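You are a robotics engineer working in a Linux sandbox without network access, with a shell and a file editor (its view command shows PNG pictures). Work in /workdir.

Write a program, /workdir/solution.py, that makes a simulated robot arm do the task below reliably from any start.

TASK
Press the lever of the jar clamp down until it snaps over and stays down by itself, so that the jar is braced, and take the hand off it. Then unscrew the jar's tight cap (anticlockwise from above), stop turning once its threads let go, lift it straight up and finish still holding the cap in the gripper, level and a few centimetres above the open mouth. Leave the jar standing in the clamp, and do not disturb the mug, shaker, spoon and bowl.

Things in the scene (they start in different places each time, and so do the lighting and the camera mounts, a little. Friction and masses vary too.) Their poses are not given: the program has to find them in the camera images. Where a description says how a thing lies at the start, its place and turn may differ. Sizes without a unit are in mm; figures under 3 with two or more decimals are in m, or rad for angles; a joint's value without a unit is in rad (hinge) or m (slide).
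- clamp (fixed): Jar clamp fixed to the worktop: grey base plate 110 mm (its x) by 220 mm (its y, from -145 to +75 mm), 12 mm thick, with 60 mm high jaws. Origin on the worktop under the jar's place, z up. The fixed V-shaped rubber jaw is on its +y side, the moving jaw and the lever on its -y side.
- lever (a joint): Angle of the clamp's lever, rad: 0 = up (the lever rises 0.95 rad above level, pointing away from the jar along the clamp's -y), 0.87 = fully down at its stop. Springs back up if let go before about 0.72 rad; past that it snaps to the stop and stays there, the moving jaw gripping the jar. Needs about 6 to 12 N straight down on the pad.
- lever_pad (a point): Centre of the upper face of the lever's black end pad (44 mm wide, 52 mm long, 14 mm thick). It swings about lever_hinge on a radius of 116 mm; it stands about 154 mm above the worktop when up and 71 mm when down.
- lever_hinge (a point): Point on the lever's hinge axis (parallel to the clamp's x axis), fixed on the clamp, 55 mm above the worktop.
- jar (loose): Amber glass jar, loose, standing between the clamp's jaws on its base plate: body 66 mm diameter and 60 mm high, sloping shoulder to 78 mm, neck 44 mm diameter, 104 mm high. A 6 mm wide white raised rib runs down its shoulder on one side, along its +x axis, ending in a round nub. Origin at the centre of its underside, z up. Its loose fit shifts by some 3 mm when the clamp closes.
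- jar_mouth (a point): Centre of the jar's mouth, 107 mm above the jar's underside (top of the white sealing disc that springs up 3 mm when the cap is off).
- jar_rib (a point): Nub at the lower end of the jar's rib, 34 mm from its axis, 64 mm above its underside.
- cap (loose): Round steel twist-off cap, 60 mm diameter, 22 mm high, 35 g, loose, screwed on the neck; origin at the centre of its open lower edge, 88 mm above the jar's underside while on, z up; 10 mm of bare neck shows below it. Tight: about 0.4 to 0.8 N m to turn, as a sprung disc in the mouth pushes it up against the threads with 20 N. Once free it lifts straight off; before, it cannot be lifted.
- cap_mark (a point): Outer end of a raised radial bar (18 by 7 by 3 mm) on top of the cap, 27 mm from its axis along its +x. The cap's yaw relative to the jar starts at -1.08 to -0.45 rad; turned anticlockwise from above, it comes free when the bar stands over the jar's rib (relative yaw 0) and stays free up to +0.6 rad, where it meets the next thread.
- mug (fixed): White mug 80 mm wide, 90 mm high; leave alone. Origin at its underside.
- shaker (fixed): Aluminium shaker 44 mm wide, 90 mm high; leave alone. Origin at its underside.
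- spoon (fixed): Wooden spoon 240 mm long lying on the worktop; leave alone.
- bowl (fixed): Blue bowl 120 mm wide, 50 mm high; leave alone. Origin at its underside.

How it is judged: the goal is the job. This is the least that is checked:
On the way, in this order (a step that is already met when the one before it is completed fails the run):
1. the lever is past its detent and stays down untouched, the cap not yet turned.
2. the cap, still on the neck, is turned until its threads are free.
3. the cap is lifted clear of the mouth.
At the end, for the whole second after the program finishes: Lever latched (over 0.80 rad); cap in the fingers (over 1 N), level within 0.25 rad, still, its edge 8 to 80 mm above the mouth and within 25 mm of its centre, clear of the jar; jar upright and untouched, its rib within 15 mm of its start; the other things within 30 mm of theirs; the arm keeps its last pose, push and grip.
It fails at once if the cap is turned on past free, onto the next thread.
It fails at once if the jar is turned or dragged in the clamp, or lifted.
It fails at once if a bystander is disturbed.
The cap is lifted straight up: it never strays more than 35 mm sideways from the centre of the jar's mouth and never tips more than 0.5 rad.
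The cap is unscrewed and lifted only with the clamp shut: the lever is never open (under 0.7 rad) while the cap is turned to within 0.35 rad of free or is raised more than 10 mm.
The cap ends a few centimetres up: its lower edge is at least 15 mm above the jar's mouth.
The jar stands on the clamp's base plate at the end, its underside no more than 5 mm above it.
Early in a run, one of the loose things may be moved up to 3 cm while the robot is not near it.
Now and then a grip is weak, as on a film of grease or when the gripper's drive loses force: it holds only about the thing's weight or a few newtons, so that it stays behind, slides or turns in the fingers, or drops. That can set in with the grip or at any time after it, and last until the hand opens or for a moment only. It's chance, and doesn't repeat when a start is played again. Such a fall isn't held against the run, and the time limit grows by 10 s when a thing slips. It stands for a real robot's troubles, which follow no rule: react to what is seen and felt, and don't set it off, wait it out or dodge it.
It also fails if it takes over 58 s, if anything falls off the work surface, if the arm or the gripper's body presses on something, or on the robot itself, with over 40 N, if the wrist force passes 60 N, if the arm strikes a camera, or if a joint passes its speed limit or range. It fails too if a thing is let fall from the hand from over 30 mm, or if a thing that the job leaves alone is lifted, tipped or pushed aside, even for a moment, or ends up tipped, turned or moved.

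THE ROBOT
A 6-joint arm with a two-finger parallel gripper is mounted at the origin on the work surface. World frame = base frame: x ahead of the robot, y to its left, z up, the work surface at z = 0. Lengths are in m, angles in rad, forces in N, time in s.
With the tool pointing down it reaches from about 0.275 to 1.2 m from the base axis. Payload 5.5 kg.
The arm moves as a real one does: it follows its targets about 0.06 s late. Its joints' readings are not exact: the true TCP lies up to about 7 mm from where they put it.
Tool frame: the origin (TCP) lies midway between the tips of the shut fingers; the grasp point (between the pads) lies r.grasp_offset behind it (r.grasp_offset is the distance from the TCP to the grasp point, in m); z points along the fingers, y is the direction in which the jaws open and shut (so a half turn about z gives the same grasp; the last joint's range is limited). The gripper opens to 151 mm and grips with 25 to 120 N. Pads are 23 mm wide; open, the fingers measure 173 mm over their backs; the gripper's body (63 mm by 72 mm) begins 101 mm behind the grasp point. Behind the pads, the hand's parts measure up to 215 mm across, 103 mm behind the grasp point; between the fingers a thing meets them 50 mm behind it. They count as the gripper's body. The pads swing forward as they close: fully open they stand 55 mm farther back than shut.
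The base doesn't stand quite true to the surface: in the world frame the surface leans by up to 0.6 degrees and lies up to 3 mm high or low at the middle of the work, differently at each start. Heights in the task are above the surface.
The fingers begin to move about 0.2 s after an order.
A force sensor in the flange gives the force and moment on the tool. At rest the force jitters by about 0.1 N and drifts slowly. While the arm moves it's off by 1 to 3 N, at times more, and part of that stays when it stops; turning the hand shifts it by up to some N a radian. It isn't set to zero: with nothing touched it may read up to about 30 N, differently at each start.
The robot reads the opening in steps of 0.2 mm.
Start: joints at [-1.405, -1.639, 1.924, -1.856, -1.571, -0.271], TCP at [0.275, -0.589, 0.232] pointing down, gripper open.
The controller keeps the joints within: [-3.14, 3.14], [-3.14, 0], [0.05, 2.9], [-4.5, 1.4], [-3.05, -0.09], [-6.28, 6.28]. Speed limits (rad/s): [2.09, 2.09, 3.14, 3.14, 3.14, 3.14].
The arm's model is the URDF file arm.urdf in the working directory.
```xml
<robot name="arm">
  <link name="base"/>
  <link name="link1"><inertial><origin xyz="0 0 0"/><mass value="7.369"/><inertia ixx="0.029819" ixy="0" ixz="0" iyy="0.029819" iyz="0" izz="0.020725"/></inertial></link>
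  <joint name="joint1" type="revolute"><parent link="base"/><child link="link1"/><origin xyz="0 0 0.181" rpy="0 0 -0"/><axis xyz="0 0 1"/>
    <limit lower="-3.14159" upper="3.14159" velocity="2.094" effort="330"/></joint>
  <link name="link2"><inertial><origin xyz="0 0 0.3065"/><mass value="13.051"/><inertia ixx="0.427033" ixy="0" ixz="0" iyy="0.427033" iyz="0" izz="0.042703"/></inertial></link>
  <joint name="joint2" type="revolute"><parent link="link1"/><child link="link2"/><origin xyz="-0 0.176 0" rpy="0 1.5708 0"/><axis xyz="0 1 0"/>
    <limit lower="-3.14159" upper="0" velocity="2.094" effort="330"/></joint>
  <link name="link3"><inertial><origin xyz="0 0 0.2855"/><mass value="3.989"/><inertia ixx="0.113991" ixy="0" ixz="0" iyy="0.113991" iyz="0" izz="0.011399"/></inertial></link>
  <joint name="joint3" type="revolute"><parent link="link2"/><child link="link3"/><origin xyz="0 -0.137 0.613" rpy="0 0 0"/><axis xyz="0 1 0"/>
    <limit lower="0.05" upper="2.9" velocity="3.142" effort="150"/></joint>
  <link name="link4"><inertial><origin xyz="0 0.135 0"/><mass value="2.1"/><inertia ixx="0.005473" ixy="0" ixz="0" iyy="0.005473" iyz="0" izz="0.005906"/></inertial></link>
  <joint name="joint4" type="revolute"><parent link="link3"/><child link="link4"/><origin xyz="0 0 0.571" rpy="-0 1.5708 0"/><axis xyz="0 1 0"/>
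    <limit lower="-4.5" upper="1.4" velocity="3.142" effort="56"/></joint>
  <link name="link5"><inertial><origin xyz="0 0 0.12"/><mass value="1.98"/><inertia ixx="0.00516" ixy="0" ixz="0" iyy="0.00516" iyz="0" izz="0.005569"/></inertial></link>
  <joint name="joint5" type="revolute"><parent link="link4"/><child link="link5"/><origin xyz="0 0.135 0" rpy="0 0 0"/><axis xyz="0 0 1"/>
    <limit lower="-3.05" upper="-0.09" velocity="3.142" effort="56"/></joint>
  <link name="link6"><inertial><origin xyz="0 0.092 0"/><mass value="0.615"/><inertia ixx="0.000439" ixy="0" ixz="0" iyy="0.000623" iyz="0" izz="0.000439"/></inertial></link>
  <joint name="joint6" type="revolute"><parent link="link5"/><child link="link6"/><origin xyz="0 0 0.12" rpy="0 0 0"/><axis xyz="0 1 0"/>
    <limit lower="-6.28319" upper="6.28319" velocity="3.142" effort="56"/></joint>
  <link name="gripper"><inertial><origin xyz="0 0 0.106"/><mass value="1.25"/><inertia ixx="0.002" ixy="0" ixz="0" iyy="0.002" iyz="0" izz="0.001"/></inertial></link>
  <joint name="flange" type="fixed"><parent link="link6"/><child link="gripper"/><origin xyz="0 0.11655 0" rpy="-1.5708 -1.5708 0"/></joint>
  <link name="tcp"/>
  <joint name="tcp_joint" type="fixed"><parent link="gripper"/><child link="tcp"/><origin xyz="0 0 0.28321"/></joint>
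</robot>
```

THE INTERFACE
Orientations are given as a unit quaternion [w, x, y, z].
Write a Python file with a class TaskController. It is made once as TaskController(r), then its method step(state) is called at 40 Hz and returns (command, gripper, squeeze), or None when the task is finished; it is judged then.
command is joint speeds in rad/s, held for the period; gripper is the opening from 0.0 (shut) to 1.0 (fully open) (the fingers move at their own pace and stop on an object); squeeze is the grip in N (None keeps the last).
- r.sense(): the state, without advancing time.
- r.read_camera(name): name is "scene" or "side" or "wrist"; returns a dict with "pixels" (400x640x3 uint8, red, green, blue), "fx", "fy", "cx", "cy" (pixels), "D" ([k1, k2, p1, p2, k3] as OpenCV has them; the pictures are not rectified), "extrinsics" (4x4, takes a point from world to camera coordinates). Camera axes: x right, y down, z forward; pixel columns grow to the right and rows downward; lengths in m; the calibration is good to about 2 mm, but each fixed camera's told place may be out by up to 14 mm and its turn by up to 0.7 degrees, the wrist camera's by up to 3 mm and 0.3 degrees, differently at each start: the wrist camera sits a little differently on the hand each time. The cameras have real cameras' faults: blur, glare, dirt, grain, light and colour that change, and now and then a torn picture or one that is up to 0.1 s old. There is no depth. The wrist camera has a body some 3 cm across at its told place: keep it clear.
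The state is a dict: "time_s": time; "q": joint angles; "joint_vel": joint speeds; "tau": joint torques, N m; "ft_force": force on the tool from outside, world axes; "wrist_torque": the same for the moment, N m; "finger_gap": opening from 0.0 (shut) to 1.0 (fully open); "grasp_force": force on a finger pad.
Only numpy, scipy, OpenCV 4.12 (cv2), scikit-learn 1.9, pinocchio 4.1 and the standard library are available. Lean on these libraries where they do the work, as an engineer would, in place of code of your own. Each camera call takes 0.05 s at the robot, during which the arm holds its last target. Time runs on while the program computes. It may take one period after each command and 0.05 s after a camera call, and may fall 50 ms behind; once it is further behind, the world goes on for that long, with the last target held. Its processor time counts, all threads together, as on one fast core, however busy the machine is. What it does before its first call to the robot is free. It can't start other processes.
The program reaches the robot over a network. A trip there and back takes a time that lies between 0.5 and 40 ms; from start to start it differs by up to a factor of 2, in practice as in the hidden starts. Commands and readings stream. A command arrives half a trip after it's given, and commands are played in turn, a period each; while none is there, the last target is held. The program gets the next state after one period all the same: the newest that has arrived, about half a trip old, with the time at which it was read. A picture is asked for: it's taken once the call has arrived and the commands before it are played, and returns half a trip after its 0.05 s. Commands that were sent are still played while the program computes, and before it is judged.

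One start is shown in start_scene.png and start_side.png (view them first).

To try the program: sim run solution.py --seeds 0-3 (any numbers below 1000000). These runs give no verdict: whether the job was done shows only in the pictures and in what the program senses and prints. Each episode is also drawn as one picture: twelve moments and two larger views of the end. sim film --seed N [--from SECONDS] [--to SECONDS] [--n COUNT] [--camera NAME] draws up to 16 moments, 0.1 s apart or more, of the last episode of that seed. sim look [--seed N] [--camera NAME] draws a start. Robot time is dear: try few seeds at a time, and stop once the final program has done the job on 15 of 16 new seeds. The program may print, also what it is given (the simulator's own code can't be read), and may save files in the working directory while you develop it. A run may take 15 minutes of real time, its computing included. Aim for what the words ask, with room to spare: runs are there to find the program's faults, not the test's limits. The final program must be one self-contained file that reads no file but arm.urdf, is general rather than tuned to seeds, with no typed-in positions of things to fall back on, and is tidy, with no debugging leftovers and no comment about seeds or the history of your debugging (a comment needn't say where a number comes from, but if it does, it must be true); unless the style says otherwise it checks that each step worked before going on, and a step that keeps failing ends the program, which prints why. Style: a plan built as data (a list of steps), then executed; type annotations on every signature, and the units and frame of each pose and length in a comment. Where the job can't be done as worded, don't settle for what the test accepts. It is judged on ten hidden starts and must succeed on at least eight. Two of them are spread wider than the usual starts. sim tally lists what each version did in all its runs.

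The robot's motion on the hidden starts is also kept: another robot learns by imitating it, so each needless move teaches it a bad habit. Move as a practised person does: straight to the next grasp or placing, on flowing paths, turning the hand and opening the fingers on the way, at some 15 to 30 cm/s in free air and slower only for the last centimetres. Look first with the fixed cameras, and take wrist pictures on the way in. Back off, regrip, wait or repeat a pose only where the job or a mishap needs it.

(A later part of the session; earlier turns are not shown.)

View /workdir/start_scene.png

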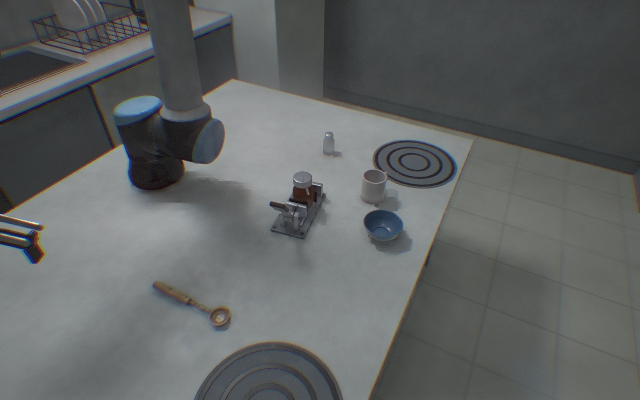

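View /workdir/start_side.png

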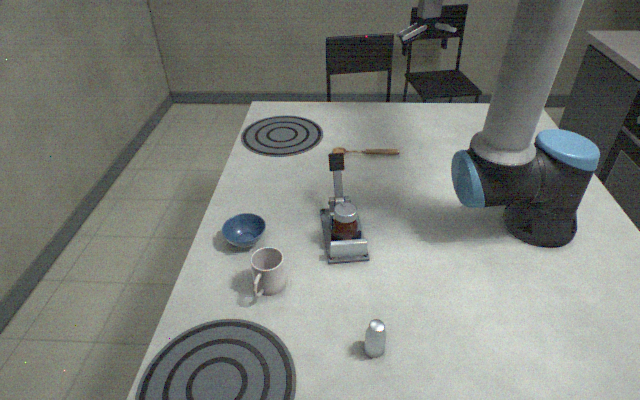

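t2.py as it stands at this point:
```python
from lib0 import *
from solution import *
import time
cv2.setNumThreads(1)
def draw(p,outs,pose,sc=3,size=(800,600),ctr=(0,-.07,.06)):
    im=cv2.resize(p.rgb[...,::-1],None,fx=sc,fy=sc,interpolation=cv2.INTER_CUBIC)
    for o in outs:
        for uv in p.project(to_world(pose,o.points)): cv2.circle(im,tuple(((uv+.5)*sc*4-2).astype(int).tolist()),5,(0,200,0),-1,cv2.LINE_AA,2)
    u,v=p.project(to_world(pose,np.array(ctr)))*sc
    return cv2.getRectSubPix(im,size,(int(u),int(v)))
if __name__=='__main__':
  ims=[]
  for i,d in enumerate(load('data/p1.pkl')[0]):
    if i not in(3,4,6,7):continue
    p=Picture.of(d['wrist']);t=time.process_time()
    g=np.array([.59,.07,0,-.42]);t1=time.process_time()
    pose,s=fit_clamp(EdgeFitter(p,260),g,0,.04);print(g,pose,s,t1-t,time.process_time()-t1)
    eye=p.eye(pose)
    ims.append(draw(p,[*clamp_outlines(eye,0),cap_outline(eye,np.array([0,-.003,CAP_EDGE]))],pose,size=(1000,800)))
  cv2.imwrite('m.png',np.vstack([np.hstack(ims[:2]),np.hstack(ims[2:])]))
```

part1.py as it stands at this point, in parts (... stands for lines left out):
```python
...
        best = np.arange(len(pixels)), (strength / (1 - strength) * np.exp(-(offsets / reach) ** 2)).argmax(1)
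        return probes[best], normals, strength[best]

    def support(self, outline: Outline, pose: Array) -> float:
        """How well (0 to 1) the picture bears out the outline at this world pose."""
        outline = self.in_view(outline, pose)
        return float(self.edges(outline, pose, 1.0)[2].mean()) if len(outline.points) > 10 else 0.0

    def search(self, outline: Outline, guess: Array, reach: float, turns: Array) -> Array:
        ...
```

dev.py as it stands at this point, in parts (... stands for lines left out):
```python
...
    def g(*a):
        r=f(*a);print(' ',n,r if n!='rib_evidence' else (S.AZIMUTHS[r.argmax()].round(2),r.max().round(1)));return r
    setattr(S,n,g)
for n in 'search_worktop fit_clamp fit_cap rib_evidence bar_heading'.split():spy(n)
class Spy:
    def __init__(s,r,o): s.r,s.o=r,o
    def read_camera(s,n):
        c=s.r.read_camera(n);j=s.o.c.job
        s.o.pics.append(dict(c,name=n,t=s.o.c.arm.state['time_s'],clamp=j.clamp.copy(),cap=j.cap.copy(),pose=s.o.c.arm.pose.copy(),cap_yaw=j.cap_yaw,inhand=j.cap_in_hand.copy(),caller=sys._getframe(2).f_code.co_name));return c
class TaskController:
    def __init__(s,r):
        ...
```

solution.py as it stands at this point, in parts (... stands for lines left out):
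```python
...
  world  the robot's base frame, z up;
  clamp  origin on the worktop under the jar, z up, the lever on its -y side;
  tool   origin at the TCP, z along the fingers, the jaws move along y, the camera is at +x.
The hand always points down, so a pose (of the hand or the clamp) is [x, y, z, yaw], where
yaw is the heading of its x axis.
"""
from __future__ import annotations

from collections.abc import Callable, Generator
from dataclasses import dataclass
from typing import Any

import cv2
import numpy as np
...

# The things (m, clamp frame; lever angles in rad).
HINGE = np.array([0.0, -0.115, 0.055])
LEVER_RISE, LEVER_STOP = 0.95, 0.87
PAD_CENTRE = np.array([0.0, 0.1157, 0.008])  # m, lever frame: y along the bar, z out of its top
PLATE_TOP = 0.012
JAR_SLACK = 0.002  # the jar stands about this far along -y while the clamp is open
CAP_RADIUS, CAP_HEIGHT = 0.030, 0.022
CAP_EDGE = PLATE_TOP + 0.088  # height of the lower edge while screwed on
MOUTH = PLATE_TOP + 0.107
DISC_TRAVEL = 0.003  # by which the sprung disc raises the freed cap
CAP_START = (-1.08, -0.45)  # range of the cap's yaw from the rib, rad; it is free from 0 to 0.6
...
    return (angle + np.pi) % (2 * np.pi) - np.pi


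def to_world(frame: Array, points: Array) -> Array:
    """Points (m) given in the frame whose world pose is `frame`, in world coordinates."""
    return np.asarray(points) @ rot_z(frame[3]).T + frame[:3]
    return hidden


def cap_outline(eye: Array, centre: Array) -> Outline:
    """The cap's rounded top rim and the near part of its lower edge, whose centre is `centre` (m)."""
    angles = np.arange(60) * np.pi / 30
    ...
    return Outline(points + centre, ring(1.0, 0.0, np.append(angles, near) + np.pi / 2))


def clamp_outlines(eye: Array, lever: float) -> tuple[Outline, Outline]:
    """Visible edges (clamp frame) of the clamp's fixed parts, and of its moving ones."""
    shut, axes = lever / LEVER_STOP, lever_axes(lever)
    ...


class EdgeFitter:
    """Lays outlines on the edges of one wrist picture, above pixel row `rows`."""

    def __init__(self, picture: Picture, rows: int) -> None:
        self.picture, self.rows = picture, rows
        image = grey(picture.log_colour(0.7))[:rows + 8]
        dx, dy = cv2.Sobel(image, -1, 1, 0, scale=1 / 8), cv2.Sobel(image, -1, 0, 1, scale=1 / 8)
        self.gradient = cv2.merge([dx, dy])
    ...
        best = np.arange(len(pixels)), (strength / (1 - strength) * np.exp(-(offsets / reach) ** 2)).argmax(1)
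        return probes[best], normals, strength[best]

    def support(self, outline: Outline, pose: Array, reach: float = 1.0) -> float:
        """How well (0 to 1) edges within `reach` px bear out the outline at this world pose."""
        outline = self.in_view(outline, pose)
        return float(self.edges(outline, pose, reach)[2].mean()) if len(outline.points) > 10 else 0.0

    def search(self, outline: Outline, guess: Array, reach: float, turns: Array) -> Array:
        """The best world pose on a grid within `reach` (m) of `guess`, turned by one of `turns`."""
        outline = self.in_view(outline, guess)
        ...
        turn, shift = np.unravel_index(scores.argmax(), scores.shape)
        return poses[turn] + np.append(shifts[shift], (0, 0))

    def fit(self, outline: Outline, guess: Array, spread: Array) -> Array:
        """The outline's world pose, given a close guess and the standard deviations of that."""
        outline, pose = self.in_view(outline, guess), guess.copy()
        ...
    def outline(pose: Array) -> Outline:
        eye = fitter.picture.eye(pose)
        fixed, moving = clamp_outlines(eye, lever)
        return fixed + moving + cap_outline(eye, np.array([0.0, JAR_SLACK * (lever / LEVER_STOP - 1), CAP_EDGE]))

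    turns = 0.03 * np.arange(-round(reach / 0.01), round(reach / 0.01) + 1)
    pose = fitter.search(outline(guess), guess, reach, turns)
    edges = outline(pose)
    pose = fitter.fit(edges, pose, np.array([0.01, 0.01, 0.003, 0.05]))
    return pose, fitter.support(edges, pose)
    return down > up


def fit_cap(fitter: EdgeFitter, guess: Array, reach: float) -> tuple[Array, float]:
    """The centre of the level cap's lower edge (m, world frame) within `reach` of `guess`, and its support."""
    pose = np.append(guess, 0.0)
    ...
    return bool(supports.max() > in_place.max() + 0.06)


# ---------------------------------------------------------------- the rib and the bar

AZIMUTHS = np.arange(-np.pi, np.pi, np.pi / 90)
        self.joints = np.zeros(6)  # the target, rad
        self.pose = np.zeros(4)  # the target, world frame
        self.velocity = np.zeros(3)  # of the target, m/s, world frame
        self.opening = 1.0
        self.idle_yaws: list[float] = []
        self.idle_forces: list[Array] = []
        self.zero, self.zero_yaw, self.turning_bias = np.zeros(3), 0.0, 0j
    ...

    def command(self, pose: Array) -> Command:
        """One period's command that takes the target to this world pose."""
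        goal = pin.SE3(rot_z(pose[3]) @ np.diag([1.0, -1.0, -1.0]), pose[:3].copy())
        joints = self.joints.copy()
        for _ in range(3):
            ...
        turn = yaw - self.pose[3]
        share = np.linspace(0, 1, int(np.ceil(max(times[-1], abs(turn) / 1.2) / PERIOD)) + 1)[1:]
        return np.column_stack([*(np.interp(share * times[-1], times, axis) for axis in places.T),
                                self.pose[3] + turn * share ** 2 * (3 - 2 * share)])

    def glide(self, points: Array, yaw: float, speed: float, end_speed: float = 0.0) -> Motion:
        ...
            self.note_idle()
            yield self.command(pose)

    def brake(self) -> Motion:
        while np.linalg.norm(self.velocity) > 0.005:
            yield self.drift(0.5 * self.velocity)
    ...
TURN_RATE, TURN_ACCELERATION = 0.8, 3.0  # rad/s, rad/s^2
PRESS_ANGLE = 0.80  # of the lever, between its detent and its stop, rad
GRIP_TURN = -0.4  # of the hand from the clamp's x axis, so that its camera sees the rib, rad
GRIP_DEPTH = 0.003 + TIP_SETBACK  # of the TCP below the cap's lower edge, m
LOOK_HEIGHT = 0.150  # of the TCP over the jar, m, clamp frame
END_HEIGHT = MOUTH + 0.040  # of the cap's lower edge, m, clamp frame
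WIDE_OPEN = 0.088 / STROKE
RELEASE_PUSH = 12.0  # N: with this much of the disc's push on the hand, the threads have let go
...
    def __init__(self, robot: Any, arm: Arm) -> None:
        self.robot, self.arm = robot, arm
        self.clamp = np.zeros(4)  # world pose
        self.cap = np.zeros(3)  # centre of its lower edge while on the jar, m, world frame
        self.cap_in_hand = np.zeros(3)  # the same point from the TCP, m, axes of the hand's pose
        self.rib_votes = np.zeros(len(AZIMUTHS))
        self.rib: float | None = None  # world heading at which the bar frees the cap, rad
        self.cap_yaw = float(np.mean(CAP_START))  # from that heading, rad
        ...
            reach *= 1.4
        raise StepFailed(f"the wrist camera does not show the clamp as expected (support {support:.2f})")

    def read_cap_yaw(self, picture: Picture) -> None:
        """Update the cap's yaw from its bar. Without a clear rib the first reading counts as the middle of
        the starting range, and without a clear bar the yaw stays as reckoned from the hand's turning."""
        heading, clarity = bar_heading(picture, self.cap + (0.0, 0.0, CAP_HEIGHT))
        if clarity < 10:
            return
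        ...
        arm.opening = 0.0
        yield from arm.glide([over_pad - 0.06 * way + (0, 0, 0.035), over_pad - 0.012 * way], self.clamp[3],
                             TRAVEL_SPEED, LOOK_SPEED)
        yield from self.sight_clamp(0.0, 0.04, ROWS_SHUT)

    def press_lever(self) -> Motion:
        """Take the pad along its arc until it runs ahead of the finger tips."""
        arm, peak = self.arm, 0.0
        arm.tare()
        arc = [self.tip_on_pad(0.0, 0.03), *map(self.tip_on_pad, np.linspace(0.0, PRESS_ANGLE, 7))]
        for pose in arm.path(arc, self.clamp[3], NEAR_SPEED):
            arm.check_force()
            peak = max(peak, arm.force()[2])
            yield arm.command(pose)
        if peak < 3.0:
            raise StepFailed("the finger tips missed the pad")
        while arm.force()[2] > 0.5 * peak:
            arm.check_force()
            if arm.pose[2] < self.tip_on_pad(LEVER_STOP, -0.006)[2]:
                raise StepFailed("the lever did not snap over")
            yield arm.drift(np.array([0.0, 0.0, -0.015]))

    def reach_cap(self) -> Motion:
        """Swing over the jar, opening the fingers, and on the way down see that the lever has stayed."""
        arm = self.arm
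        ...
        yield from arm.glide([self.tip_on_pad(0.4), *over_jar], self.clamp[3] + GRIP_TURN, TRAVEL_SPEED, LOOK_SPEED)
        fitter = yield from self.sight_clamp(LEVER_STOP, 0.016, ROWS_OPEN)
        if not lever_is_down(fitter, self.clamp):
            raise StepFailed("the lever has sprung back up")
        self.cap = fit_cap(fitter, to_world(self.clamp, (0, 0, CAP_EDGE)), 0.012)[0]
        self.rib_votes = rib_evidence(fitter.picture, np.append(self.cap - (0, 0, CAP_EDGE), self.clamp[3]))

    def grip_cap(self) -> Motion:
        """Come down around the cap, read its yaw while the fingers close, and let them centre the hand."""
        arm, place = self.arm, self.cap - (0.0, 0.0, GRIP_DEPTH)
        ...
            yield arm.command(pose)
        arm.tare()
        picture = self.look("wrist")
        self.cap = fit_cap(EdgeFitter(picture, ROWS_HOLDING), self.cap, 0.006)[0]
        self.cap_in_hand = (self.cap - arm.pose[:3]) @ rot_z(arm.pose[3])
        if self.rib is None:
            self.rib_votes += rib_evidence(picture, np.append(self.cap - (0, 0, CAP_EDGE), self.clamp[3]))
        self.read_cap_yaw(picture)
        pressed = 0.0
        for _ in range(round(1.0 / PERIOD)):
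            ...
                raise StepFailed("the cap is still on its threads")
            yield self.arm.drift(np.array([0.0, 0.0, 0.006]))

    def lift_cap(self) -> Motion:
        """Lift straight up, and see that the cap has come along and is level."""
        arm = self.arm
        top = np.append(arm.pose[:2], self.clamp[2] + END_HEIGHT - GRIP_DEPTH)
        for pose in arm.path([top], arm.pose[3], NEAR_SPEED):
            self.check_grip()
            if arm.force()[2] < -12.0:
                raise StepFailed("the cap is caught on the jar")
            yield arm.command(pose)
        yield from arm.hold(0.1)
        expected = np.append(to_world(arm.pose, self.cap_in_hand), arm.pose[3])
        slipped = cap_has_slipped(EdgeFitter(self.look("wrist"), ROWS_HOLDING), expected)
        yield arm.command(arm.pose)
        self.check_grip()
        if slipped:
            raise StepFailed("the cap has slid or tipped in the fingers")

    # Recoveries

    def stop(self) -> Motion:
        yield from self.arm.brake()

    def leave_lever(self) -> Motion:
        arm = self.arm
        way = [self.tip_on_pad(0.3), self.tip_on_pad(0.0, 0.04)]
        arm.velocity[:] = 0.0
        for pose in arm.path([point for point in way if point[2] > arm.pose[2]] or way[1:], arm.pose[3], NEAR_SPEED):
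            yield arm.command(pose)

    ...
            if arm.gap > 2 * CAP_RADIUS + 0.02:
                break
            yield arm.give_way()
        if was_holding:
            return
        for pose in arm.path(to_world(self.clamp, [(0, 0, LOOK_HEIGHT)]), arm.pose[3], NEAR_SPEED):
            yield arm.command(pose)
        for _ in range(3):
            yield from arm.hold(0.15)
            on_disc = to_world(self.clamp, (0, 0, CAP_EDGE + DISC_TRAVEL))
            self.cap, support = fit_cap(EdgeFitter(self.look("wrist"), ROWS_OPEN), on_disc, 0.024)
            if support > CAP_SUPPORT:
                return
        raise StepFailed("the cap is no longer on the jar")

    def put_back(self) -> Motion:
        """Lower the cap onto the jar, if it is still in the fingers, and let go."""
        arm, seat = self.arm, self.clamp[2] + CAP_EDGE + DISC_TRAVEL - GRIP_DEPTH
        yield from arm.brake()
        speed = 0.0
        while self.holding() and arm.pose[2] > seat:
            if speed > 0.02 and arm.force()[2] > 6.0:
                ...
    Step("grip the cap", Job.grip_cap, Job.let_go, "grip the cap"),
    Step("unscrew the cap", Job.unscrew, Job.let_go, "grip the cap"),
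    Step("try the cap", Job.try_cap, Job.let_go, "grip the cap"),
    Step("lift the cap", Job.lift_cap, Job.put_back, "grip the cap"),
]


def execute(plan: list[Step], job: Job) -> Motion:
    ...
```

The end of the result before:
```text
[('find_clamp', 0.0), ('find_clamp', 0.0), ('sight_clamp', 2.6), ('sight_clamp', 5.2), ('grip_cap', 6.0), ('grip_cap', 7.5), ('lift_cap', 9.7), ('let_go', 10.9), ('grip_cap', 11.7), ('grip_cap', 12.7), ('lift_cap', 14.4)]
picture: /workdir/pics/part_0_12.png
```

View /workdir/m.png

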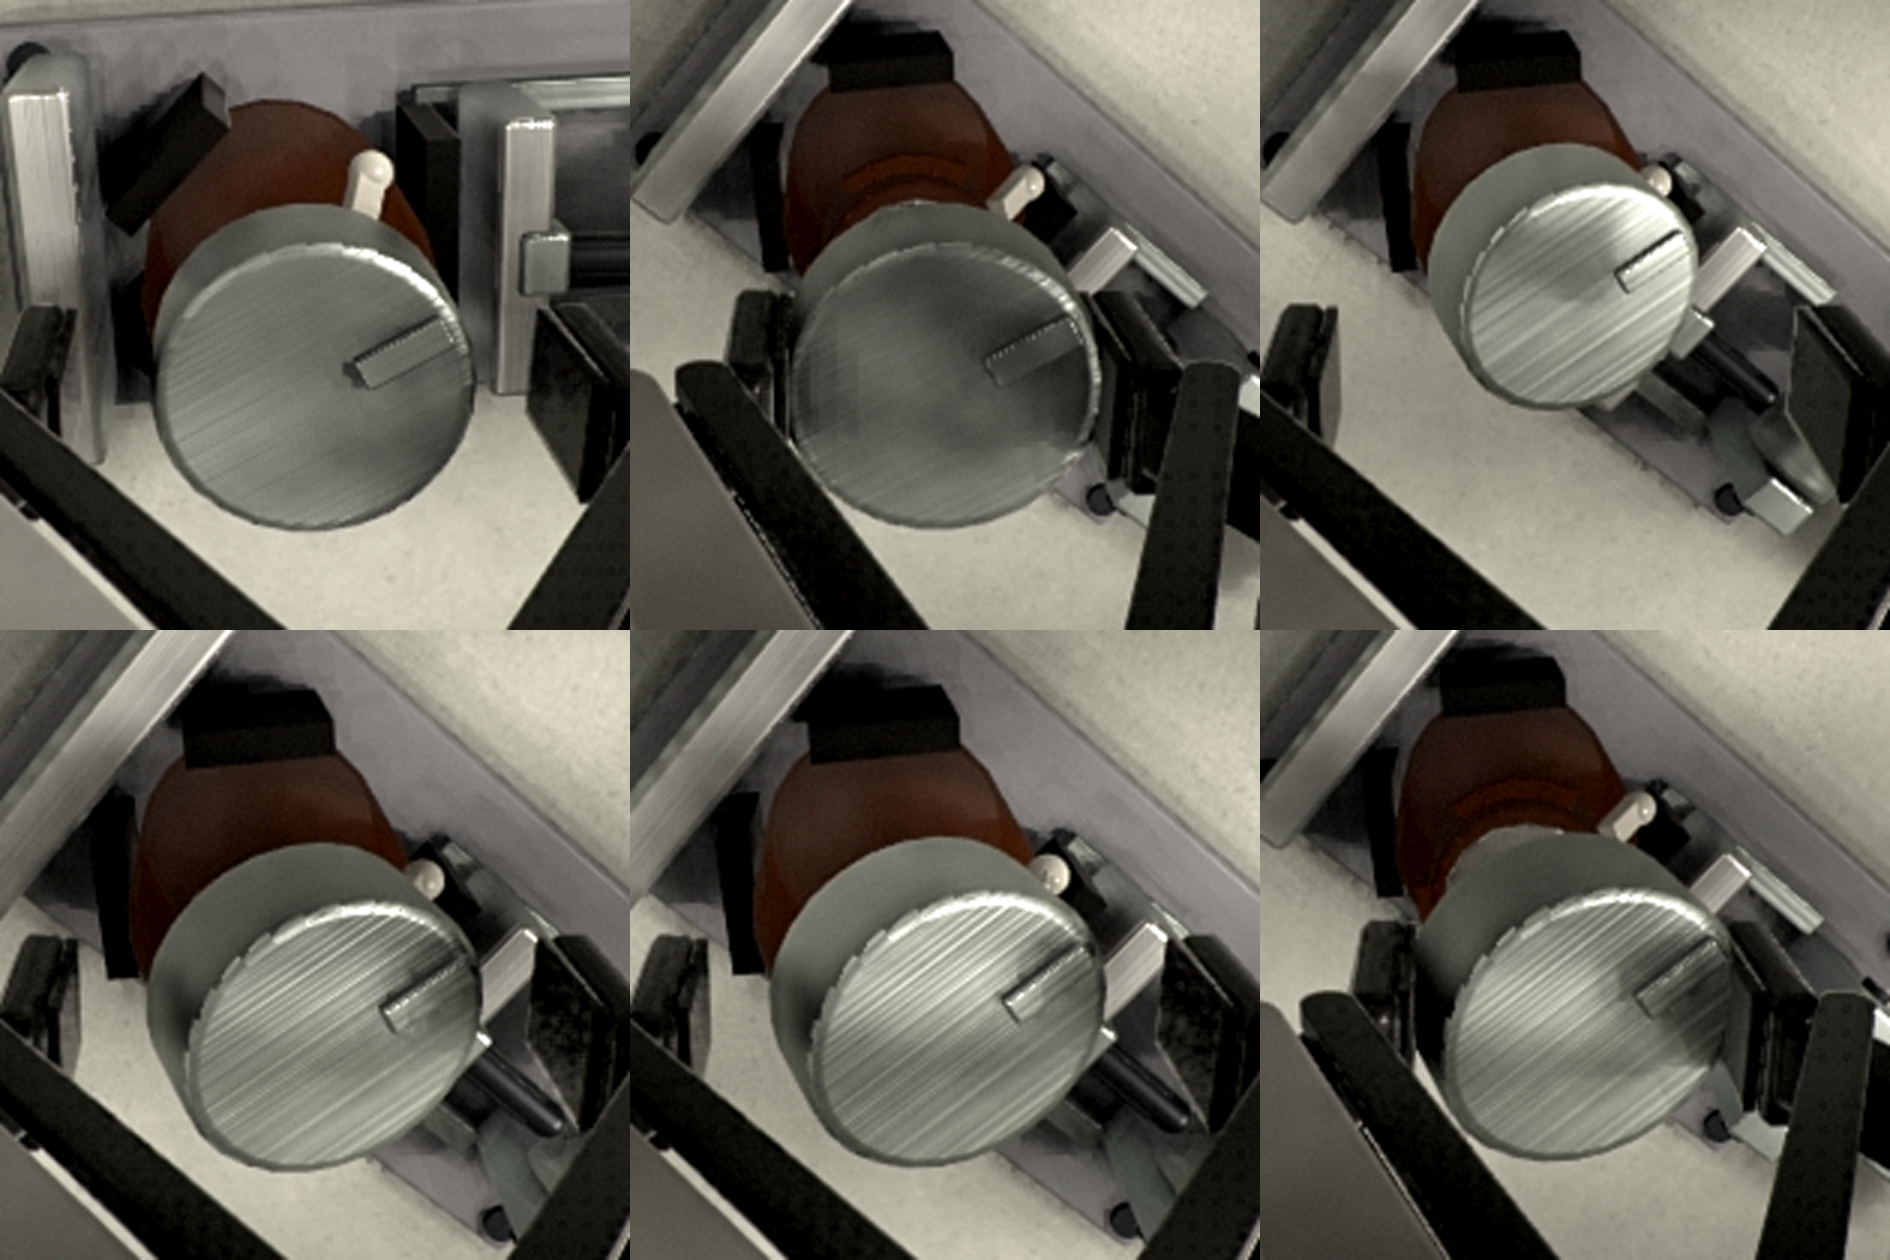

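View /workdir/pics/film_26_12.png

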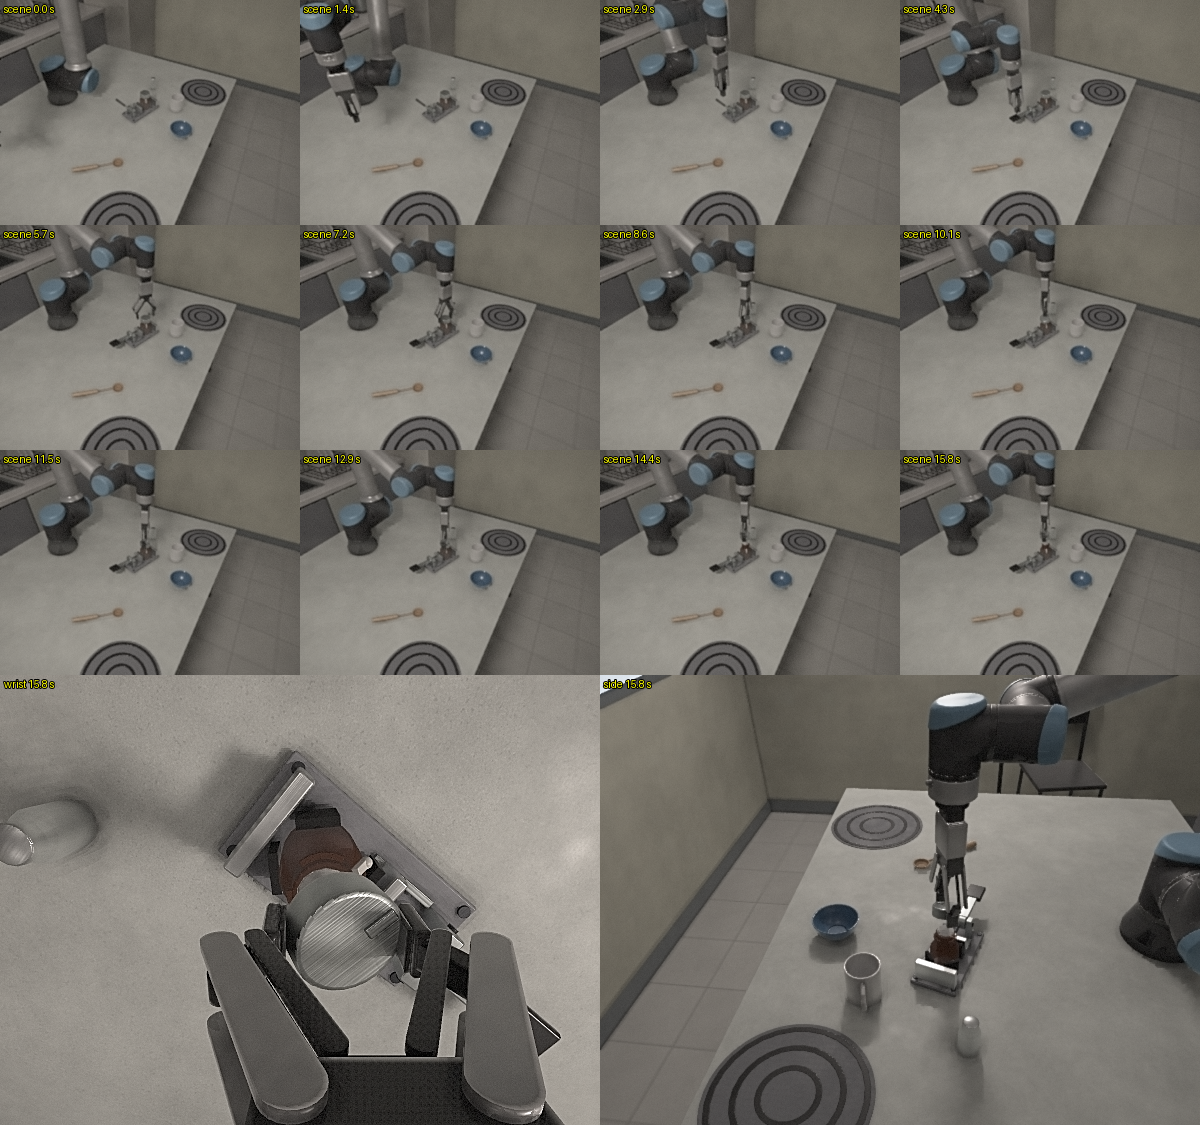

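```bash
cd /workdir; python - <<'E'
s=open('solution.py').read()
def rep(a,b):
    global s
    assert s.count(a)==1,a
    s=s.replace(a,b)
def between(a,b,new):
    global s
    i=s.index(a);j=s.index(b,i);s=s[:i]+new+s[j:]
rep("from dataclasses import dataclass\n","from dataclasses import dataclass\nfrom functools import cached_property\n")
rep('''The hand always points down, so a pose (of the hand or the clamp) is [x, y, z, yaw], where
yaw is the heading of its x axis.''','''The hand works pointing down, so a pose (of the hand or of a thing) is [x, y, z, yaw], where
yaw is the heading of its x axis. A lean is a rotation vector in world axes.''')
between("    def search(self","    def fit(self",'''    @cached_property
    def contrast_maps(self) -> list[Array]:
        """Edge strength across each of HEADINGS."""
        return [cv2.dilate(self.contrast(self.gradient, heading), np.ones((2, 2), np.uint8))
                for heading in self.HEADINGS]

    def search(self, outline: Outline, guess: Array, reach: float, step: float) -> tuple[Array, float]:
        """The best world pose, and its score, among level shifts of `guess` up to `reach`, `step` apart (m)."""
        outline = self.in_view(outline, guess)
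        if len(outline.points) < 20:
            return guess, 0.0
        steps = np.linspace(-reach, reach, 2 * round(reach / step) + 1, dtype=np.float32)
        shifts = np.stack(np.meshgrid(steps, steps), -1).reshape(-1, 2)
        pixels, normals = self.trace(outline, guess)
        slopes = np.array([self.picture.project(to_world(guess, outline.points) + 1e-3 * axis) - pixels
                           for axis in np.eye(3)[:2]], np.float32) * 1e3
        bins = np.abs(normals @ self.HEADINGS.T).argmax(1)
        scores = np.zeros(len(shifts))
        for k in np.unique(bins):
            moved = shifts @ slopes[:, bins == k].reshape(2, -1) + pixels[bins == k].astype(np.float32).ravel()
            scores += sample(self.contrast_maps[k], moved.reshape(len(shifts), -1, 2)).sum(1)
        return guess + np.append(shifts[scores.argmax()], (0, 0)), float(scores.max()) / len(pixels)

''')
rep('''above pixel row `rows`."""

''','''above pixel row `rows`."""

    HEADINGS = ring(1.0, 0.0, np.arange(8) * np.pi / 8)[:, :2].astype(np.float32)  # unit vectors in the picture

''')
between("    turns = 0.03 *","    edges = outline(pose)",'''    sparse = fitter.in_view(outline(guess), guess).where(slice(None, None, 2))
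    pivot, count = np.array([0.0, -0.06, 0.0]), round(reach / 0.01)  # m, clamp frame
    starts = [np.append(to_world(guess, pivot) - rot_z(yaw) @ pivot, yaw)
              for yaw in guess[3] + 0.03 * np.arange(-count, count + 1)]
    pose = max((fitter.search(sparse, start, reach, 0.002) for start in starts), key=lambda found: found[1])[0]
''')
between("def fit_cap(","# ---------------------------------------------------------------- the rib",'''def fit_cap(fitter: EdgeFitter, guess: Array) -> Array:
    """The middle (m, world frame) of the screwed-on cap, at or near `guess`."""
    pose = np.append(guess, 0.0)
    outline = cap_outline(fitter.picture.eye(pose), np.zeros(3))
    starts = pose, fitter.search(outline, pose, 0.012, 0.001)[0]
    here, elsewhere = (fitter.fit(outline, start, np.array([0.001, 0.001, 0.0003, 1e-4])) for start in starts)
    return (elsewhere if fitter.support(outline, elsewhere) > fitter.support(outline, here) + 0.1 else here)[:3]


def fit_loose_cap(fitter: EdgeFitter, guess: Array, reach: float) -> tuple[Array, Array, float]:
    """A cap that may be askew: its middle (m, world frame), sought at the height of `guess` and within
    `reach` of it, its lean, and its score."""
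    pose, fits = np.append(guess, 0.0), []
    eye, angles = fitter.picture.eye(pose), 0.1 * np.arange(-5, 6)
    for lean in (np.array([a, b, 0.0]) for a in angles for b in angles if np.hypot(a, b) < 0.55):
        turn = pin.exp3(lean)
        level = cap_outline(eye @ turn, np.zeros(3))
        found, score = fitter.search(Outline(level.points @ turn.T, level.tangents @ turn.T), pose, reach, 0.001)
        fits.append((found[:3], lean, score - 0.15 * float(np.linalg.norm(lean))))
    return max(fits, key=lambda fit: fit[2])


''')
between("def cap_outline","def clamp_outlines",'''def cap_outline(eye: Array, middle: Array) -> Outline:
    """The rounded top rim and the near part of the lower edge of a level cap with this middle (m)."""
    angles = np.arange(60) * np.pi / 30
    near = angles[ring(1.0, 0.0, angles) @ (eye - middle) > 1.5 * CAP_RADIUS]
    points = np.vstack([ring(CAP_RADIUS, CAP_HEIGHT / 2 - 0.0015, angles), ring(CAP_RADIUS, -CAP_HEIGHT / 2, near)])
    return Outline(points + middle, ring(1.0, 0.0, np.append(angles, near) + np.pi / 2))


''')
rep("JAR_SLACK * (lever / LEVER_STOP - 1), CAP_EDGE]","JAR_SLACK * (lever / LEVER_STOP - 1), CAP_MIDDLE]")
rep("MOUTH = PLATE_TOP","CAP_MIDDLE = CAP_EDGE + CAP_HEIGHT / 2\nMOUTH = PLATE_TOP")
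rep('''    def support(self, outline: Outline, pose: Array, reach: float = 1.0) -> float:
        """How well (0 to 1) edges within `reach` px bear out the outline at this world pose."""''','''    def support(self, outline: Outline, pose: Array) -> float:
        """How well (0 to 1) the picture bears out the outline at this world pose."""''')
rep("self.edges(outline, pose, reach)[2]","self.edges(outline, pose, 1.0)[2]")
# arm
rep("        self.opening = 1.0\n","        self.lean = np.zeros(3)  # of the hand about its TCP, away from pointing down\n        self.opening = 1.0\n")
rep("pin.SE3(rot_z(pose[3]) @","pin.SE3(pin.exp3(self.lean) @ rot_z(pose[3]) @")
rep('''    def brake(self)''','''    def lean_to(self, lean: Array) -> Motion:
        start = self.lean
        for share in np.linspace(0, 1, int(np.linalg.norm(lean - start) / 0.35 / PERIOD) + 2)[1:]:
            self.lean = start + (lean - start) * ease(share)
            yield self.command(self.pose)

    def brake(self)''')
rep("turn * share ** 2 * (3 - 2 * share)]","turn * ease(share)]")
rep('''def to_world(''','''def ease(share: float | Array) -> float | Array:
    return share ** 2 * (3 - 2 * share)


def to_world(''')
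# job
rep("GRIP_DEPTH = 0.003 + TIP_SETBACK  # of the TCP below the cap's lower edge, m","GRIP_DEPTH = CAP_HEIGHT / 2 + 0.003 + TIP_SETBACK  # of the TCP below the cap's middle, m")
rep("END_HEIGHT = MOUTH + 0.040  # of the cap's lower edge, m, clamp frame","END_HEIGHT = MOUTH + 0.040 + CAP_HEIGHT / 2  # of the cap's middle, m, clamp frame")
between("        self.cap = np.zeros(3)","        self.rib_votes =",'''        self.lever_down = False
        self.press_angle = PRESS_ANGLE
        self.cap = np.zeros(3)  # its middle while on the jar, m, world frame
''')
rep("self.cap + (0.0, 0.0, CAP_HEIGHT))","self.cap + (0.0, 0.0, CAP_HEIGHT / 2))")
between("    def read_cap_yaw","    def read_cap_yaw",'''    def read_rib(self, picture: Picture) -> None:
        self.rib_votes += rib_evidence(picture, np.append(self.cap - (0.0, 0.0, CAP_MIDDLE), self.clamp[3]))

''')
rep("        yield from self.sight_clamp(0.0, 0.04, ROWS_SHUT)\n","        fitter = yield from self.sight_clamp(0.0, 0.04, ROWS_SHUT)\n        self.lever_down = lever_is_down(fitter, self.clamp)\n")
between("    def press_lever","    def reach_cap",'''    def press_lever(self) -> Motion:
        """Take the pad along its arc, past the detent."""
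        if self.lever_down:
            return
        arm, peak = self.arm, 0.0
        arm.tare()
        arc = [self.tip_on_pad(0.0, 0.03), *map(self.tip_on_pad, np.linspace(0.0, self.press_angle, 7))]
        for pose in arm.path(arc, self.clamp[3], NEAR_SPEED):
            peak = max(peak, arm.force()[2])
            if arm.force()[2] > 15.0 and pose[2] < self.tip_on_pad(LEVER_DETENT)[2]:  # it is on its stop
                arm.velocity[:] = 0.0
                break
            arm.check_force()
            yield arm.command(pose)
        if peak < 3.0:
            raise StepFailed("the finger tips missed the pad")

''')
rep("LEVER_RISE, LEVER_STOP = 0.95, 0.87","LEVER_RISE, LEVER_DETENT, LEVER_STOP = 0.95, 0.72, 0.87")
between('''            raise StepFailed("the lever has sprung''',"    def grip_cap",'''            self.press_angle += 0.04
            raise StepFailed("the lever has sprung back up")
        self.cap = fit_cap(fitter, to_world(self.clamp, (0, 0, CAP_MIDDLE)))
        self.read_rib(fitter.picture)

''')
between("        self.cap = fit_cap(EdgeFitter(picture, ROWS_HOLDING)","        self.read_cap_yaw(picture)","        self.read_rib(picture)\n")
between("    def lift_cap","    # Recoveries",'''    def lift_cap(self) -> Motion:
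        arm = self.arm
        top = np.append(arm.pose[:2], self.clamp[2] + END_HEIGHT - GRIP_DEPTH)
        for pose in arm.path([top], arm.pose[3], NEAR_SPEED):
            self.check_grip()
            if arm.force()[2] < -12.0:
                raise StepFailed("the cap is caught on the jar")
            yield arm.command(pose)

    def level_cap(self) -> Motion:
        """See that the cap is well in the fingers, and lean the hand if it is held askew."""
        arm = self.arm
        for _ in range(3):
            yield from arm.hold(0.1)
            expected = arm.pose[:3] + GRIP_DEPTH * pin.exp3(arm.lean)[:, 2]
            middle, lean, _ = fit_loose_cap(EdgeFitter(self.look("wrist"), ROWS_HOLDING), expected, 0.012)
            yield from arm.hold(2 * PERIOD)
            self.check_grip()
            # Seen at a slant, a cap that has slid down seems to have moved towards the camera.
            if (middle - expected) @ rot_z(arm.pose[3])[:, 0] > 0.005:
                raise StepFailed("the cap has slid in the fingers")
            if np.linalg.norm(lean) < 0.15:
                return
            yield from arm.lean_to(arm.lean - lean)
        raise StepFailed("the cap does not come level")

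''')
rep('''        if was_holding:
            return
''','''        if was_holding:
            self.cap[:2] = arm.pose[:2]
            return
''')
between("            on_disc = to_world","        raise StepFailed(\"the cap is no longer",'''            on_disc = to_world(self.clamp, (0, 0, CAP_MIDDLE + DISC_TRAVEL))
            self.cap, _, score = fit_loose_cap(EdgeFitter(self.look("wrist"), ROWS_OPEN), on_disc, 0.02)
            if score > CAP_SUPPORT:
                return
''')
rep("self.clamp[2] + CAP_EDGE + DISC_TRAVEL - GRIP_DEPTH\n        yield from arm.brake()\n","self.clamp[2] + CAP_MIDDLE + DISC_TRAVEL - GRIP_DEPTH\n        yield from arm.brake()\n        yield from arm.lean_to(np.zeros(3))\n")
rep('''    Step("lift the cap", Job.lift_cap, Job.put_back, "grip the cap"),
''','''    Step("lift the cap", Job.lift_cap, Job.put_back, "grip the cap"),
    Step("level the cap", Job.level_cap, Job.put_back, "grip the cap"),
''')
open('solution.py','w').write(s)
d=open('dev.py').read().replace("inhand=j.cap_in_hand.copy(),","").replace("fit_cap rib","fit_cap fit_loose_cap rib");open('dev.py','w').write(d)
E
cat > t6.py <<'E'
from t2 import *
for f in sorted(glob.glob('old/r_*')+glob.glob('data/r_*')):
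    d=pickle.load(open(f,'rb'));P=d['pics'];p=[Picture.of(c) for c in P]
    t=time.process_time();f1=EdgeFitter(p[2],205);c1,s1=fit_clamp(f1,P[2]['clamp'],0,.04);ld=lever_is_down(f1,c1);t1=time.process_time()-t
    print(f,round(s1,2),ld,round(t1,3),((c1-P[3]['clamp'])*1e3).round(1))
    for c,q in zip(P,p):
        if c['caller'] in('lift','lift_cap','level_cap','let_go'):
            ex=c['pose'][:3]+[0,0,.02] if c['caller']!='let_go' else to_world(c['clamp'],(0,0,.114))
            t=time.process_time();m,l,s=fit_loose_cap(EdgeFitter(q,295),ex,.012)
            print('    ',c['caller'],((m-ex)@rot_z(c['pose'][3])*1e3).round(1),l,round(s,2),round(time.process_time()-t,2),'empty',round(fit_loose_cap(EdgeFitter(q,265),ex+rot_z(c['pose'][3])@[.075,0,-.03],.02)[2],2))
E
OMP_NUM_THREADS=1 python t6.py
```

```text
data/r_22429632589.pkl 0.68 False 0.051 [-0.1  0.  -0.2 -0.2]
     lift_cap [-0.4 -3.1  0. ] [0.1 0.  0. ] 0.75 0.08 empty 0.38
data/r_22429717436.pkl 0.58 False 0.048 [ 0. -0.  0.  0.]
     lift_cap [ 0.7 -0.7  0. ] [-0.2  0.3  0. ] 0.71 0.08 empty 0.36
data/r_22430529148.pkl 0.69 False 0.046 [ 0.  0. -0. -0.]
     lift_cap [ 0.5 -1.3  0. ] [0.1 0.  0. ] 0.73 0.08 empty 0.28
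data/r_22431919558.pkl 0.66 False 0.044 [-0.1 -0.  -0.1  0.2]
     lift_cap [ 0.8 -0.6  0. ] [-0.2  0.3  0. ] 0.76 0.08 empty 0.35
data/r_22442753519.pkl 0.68 False 0.044 [-0. -0. -0.  0.]
     lift_cap [2.  0.9 0. ] [-0.2  0.1  0. ] 0.73 0.08 empty 0.34
data/r_22443912432.pkl 0.56 False 0.05 [ 0.6 -0.   0.9 -1.3]
     lift_cap [-0.6 -2.2  0. ] [0.1 0.  0. ] 0.75 0.08 empty 0.32
data/r_22498230318.pkl 0.65 False 0.045 [-0.1  0.  -0.  -0. ]
     lift_cap [0.1 2.2 0. ] [-0.2  0.2  0. ] 0.73 0.08 empty 0.3
data/r_22518591690.pkl 0.65 False 0.043 [-0.1  0.2 -0.2  0.9]
     lift_cap [ 1.3 -1.8  0. ] [0.  0.3 0. ] 0.69 0.08 empty 0.37
data/r_22550251606.pkl 0.66 False 0.045 [-0.  -0.   0.   0.2]
     lift_cap [2.2 0.2 0. ] [-0.1  0.2  0. ] 0.73 0.08 empty 0.31
     let_go [ 0.7 -3.5  0. ] [-0.1  0.1  0. ] 0.77 0.08 empty 0.3
     lift_cap [3.5 0.7 0. ] [-0.1  0.2  0. ] 0.65 0.08 empty 0.33
data/r_22571678590.pkl 0.64 False 0.046 [ 0.6 -0.3  0.3 -4.1]
     lift_cap [ 1.1 -3.   0. ] [0. 0. 0.] 0.77 0.09 empty 0.36
data/r_22587481829.pkl 0.68 False 0.048 [ 0.  -0.   0.1 -0. ]
old/r_22118192466.pkl 0.5 False 0.047 [ 0.7 -0.5  1.4  2.3]
     lift [-1.1 -1.7  0. ] [0. 0. 0.] 0.74 0.08 empty 0.3
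old/r_22151621190.pkl 0.68 False 0.045 [ 0.1  0.1  0.3 -0.8]
     lift [0.7 0.7 0. ] [-0.2  0.1  0. ] 0.75 0.08 empty 0.32
old/r_22151825184.pkl 0.64 False 0.046 [-0.1  0.1 -0.1  3.3]
     lift [1.4 0.1 0. ] [-0.2  0.1  0. ] 0.72 0.08 empty 0.29
old/r_22152737704.pkl 0.65 False 0.054 [-0.1 -0.1  0.3  5. ]
     lift [-1.3  1.8  0. ] [ 0.1 -0.1  0. ] 0.75 0.09 empty 0.32
```

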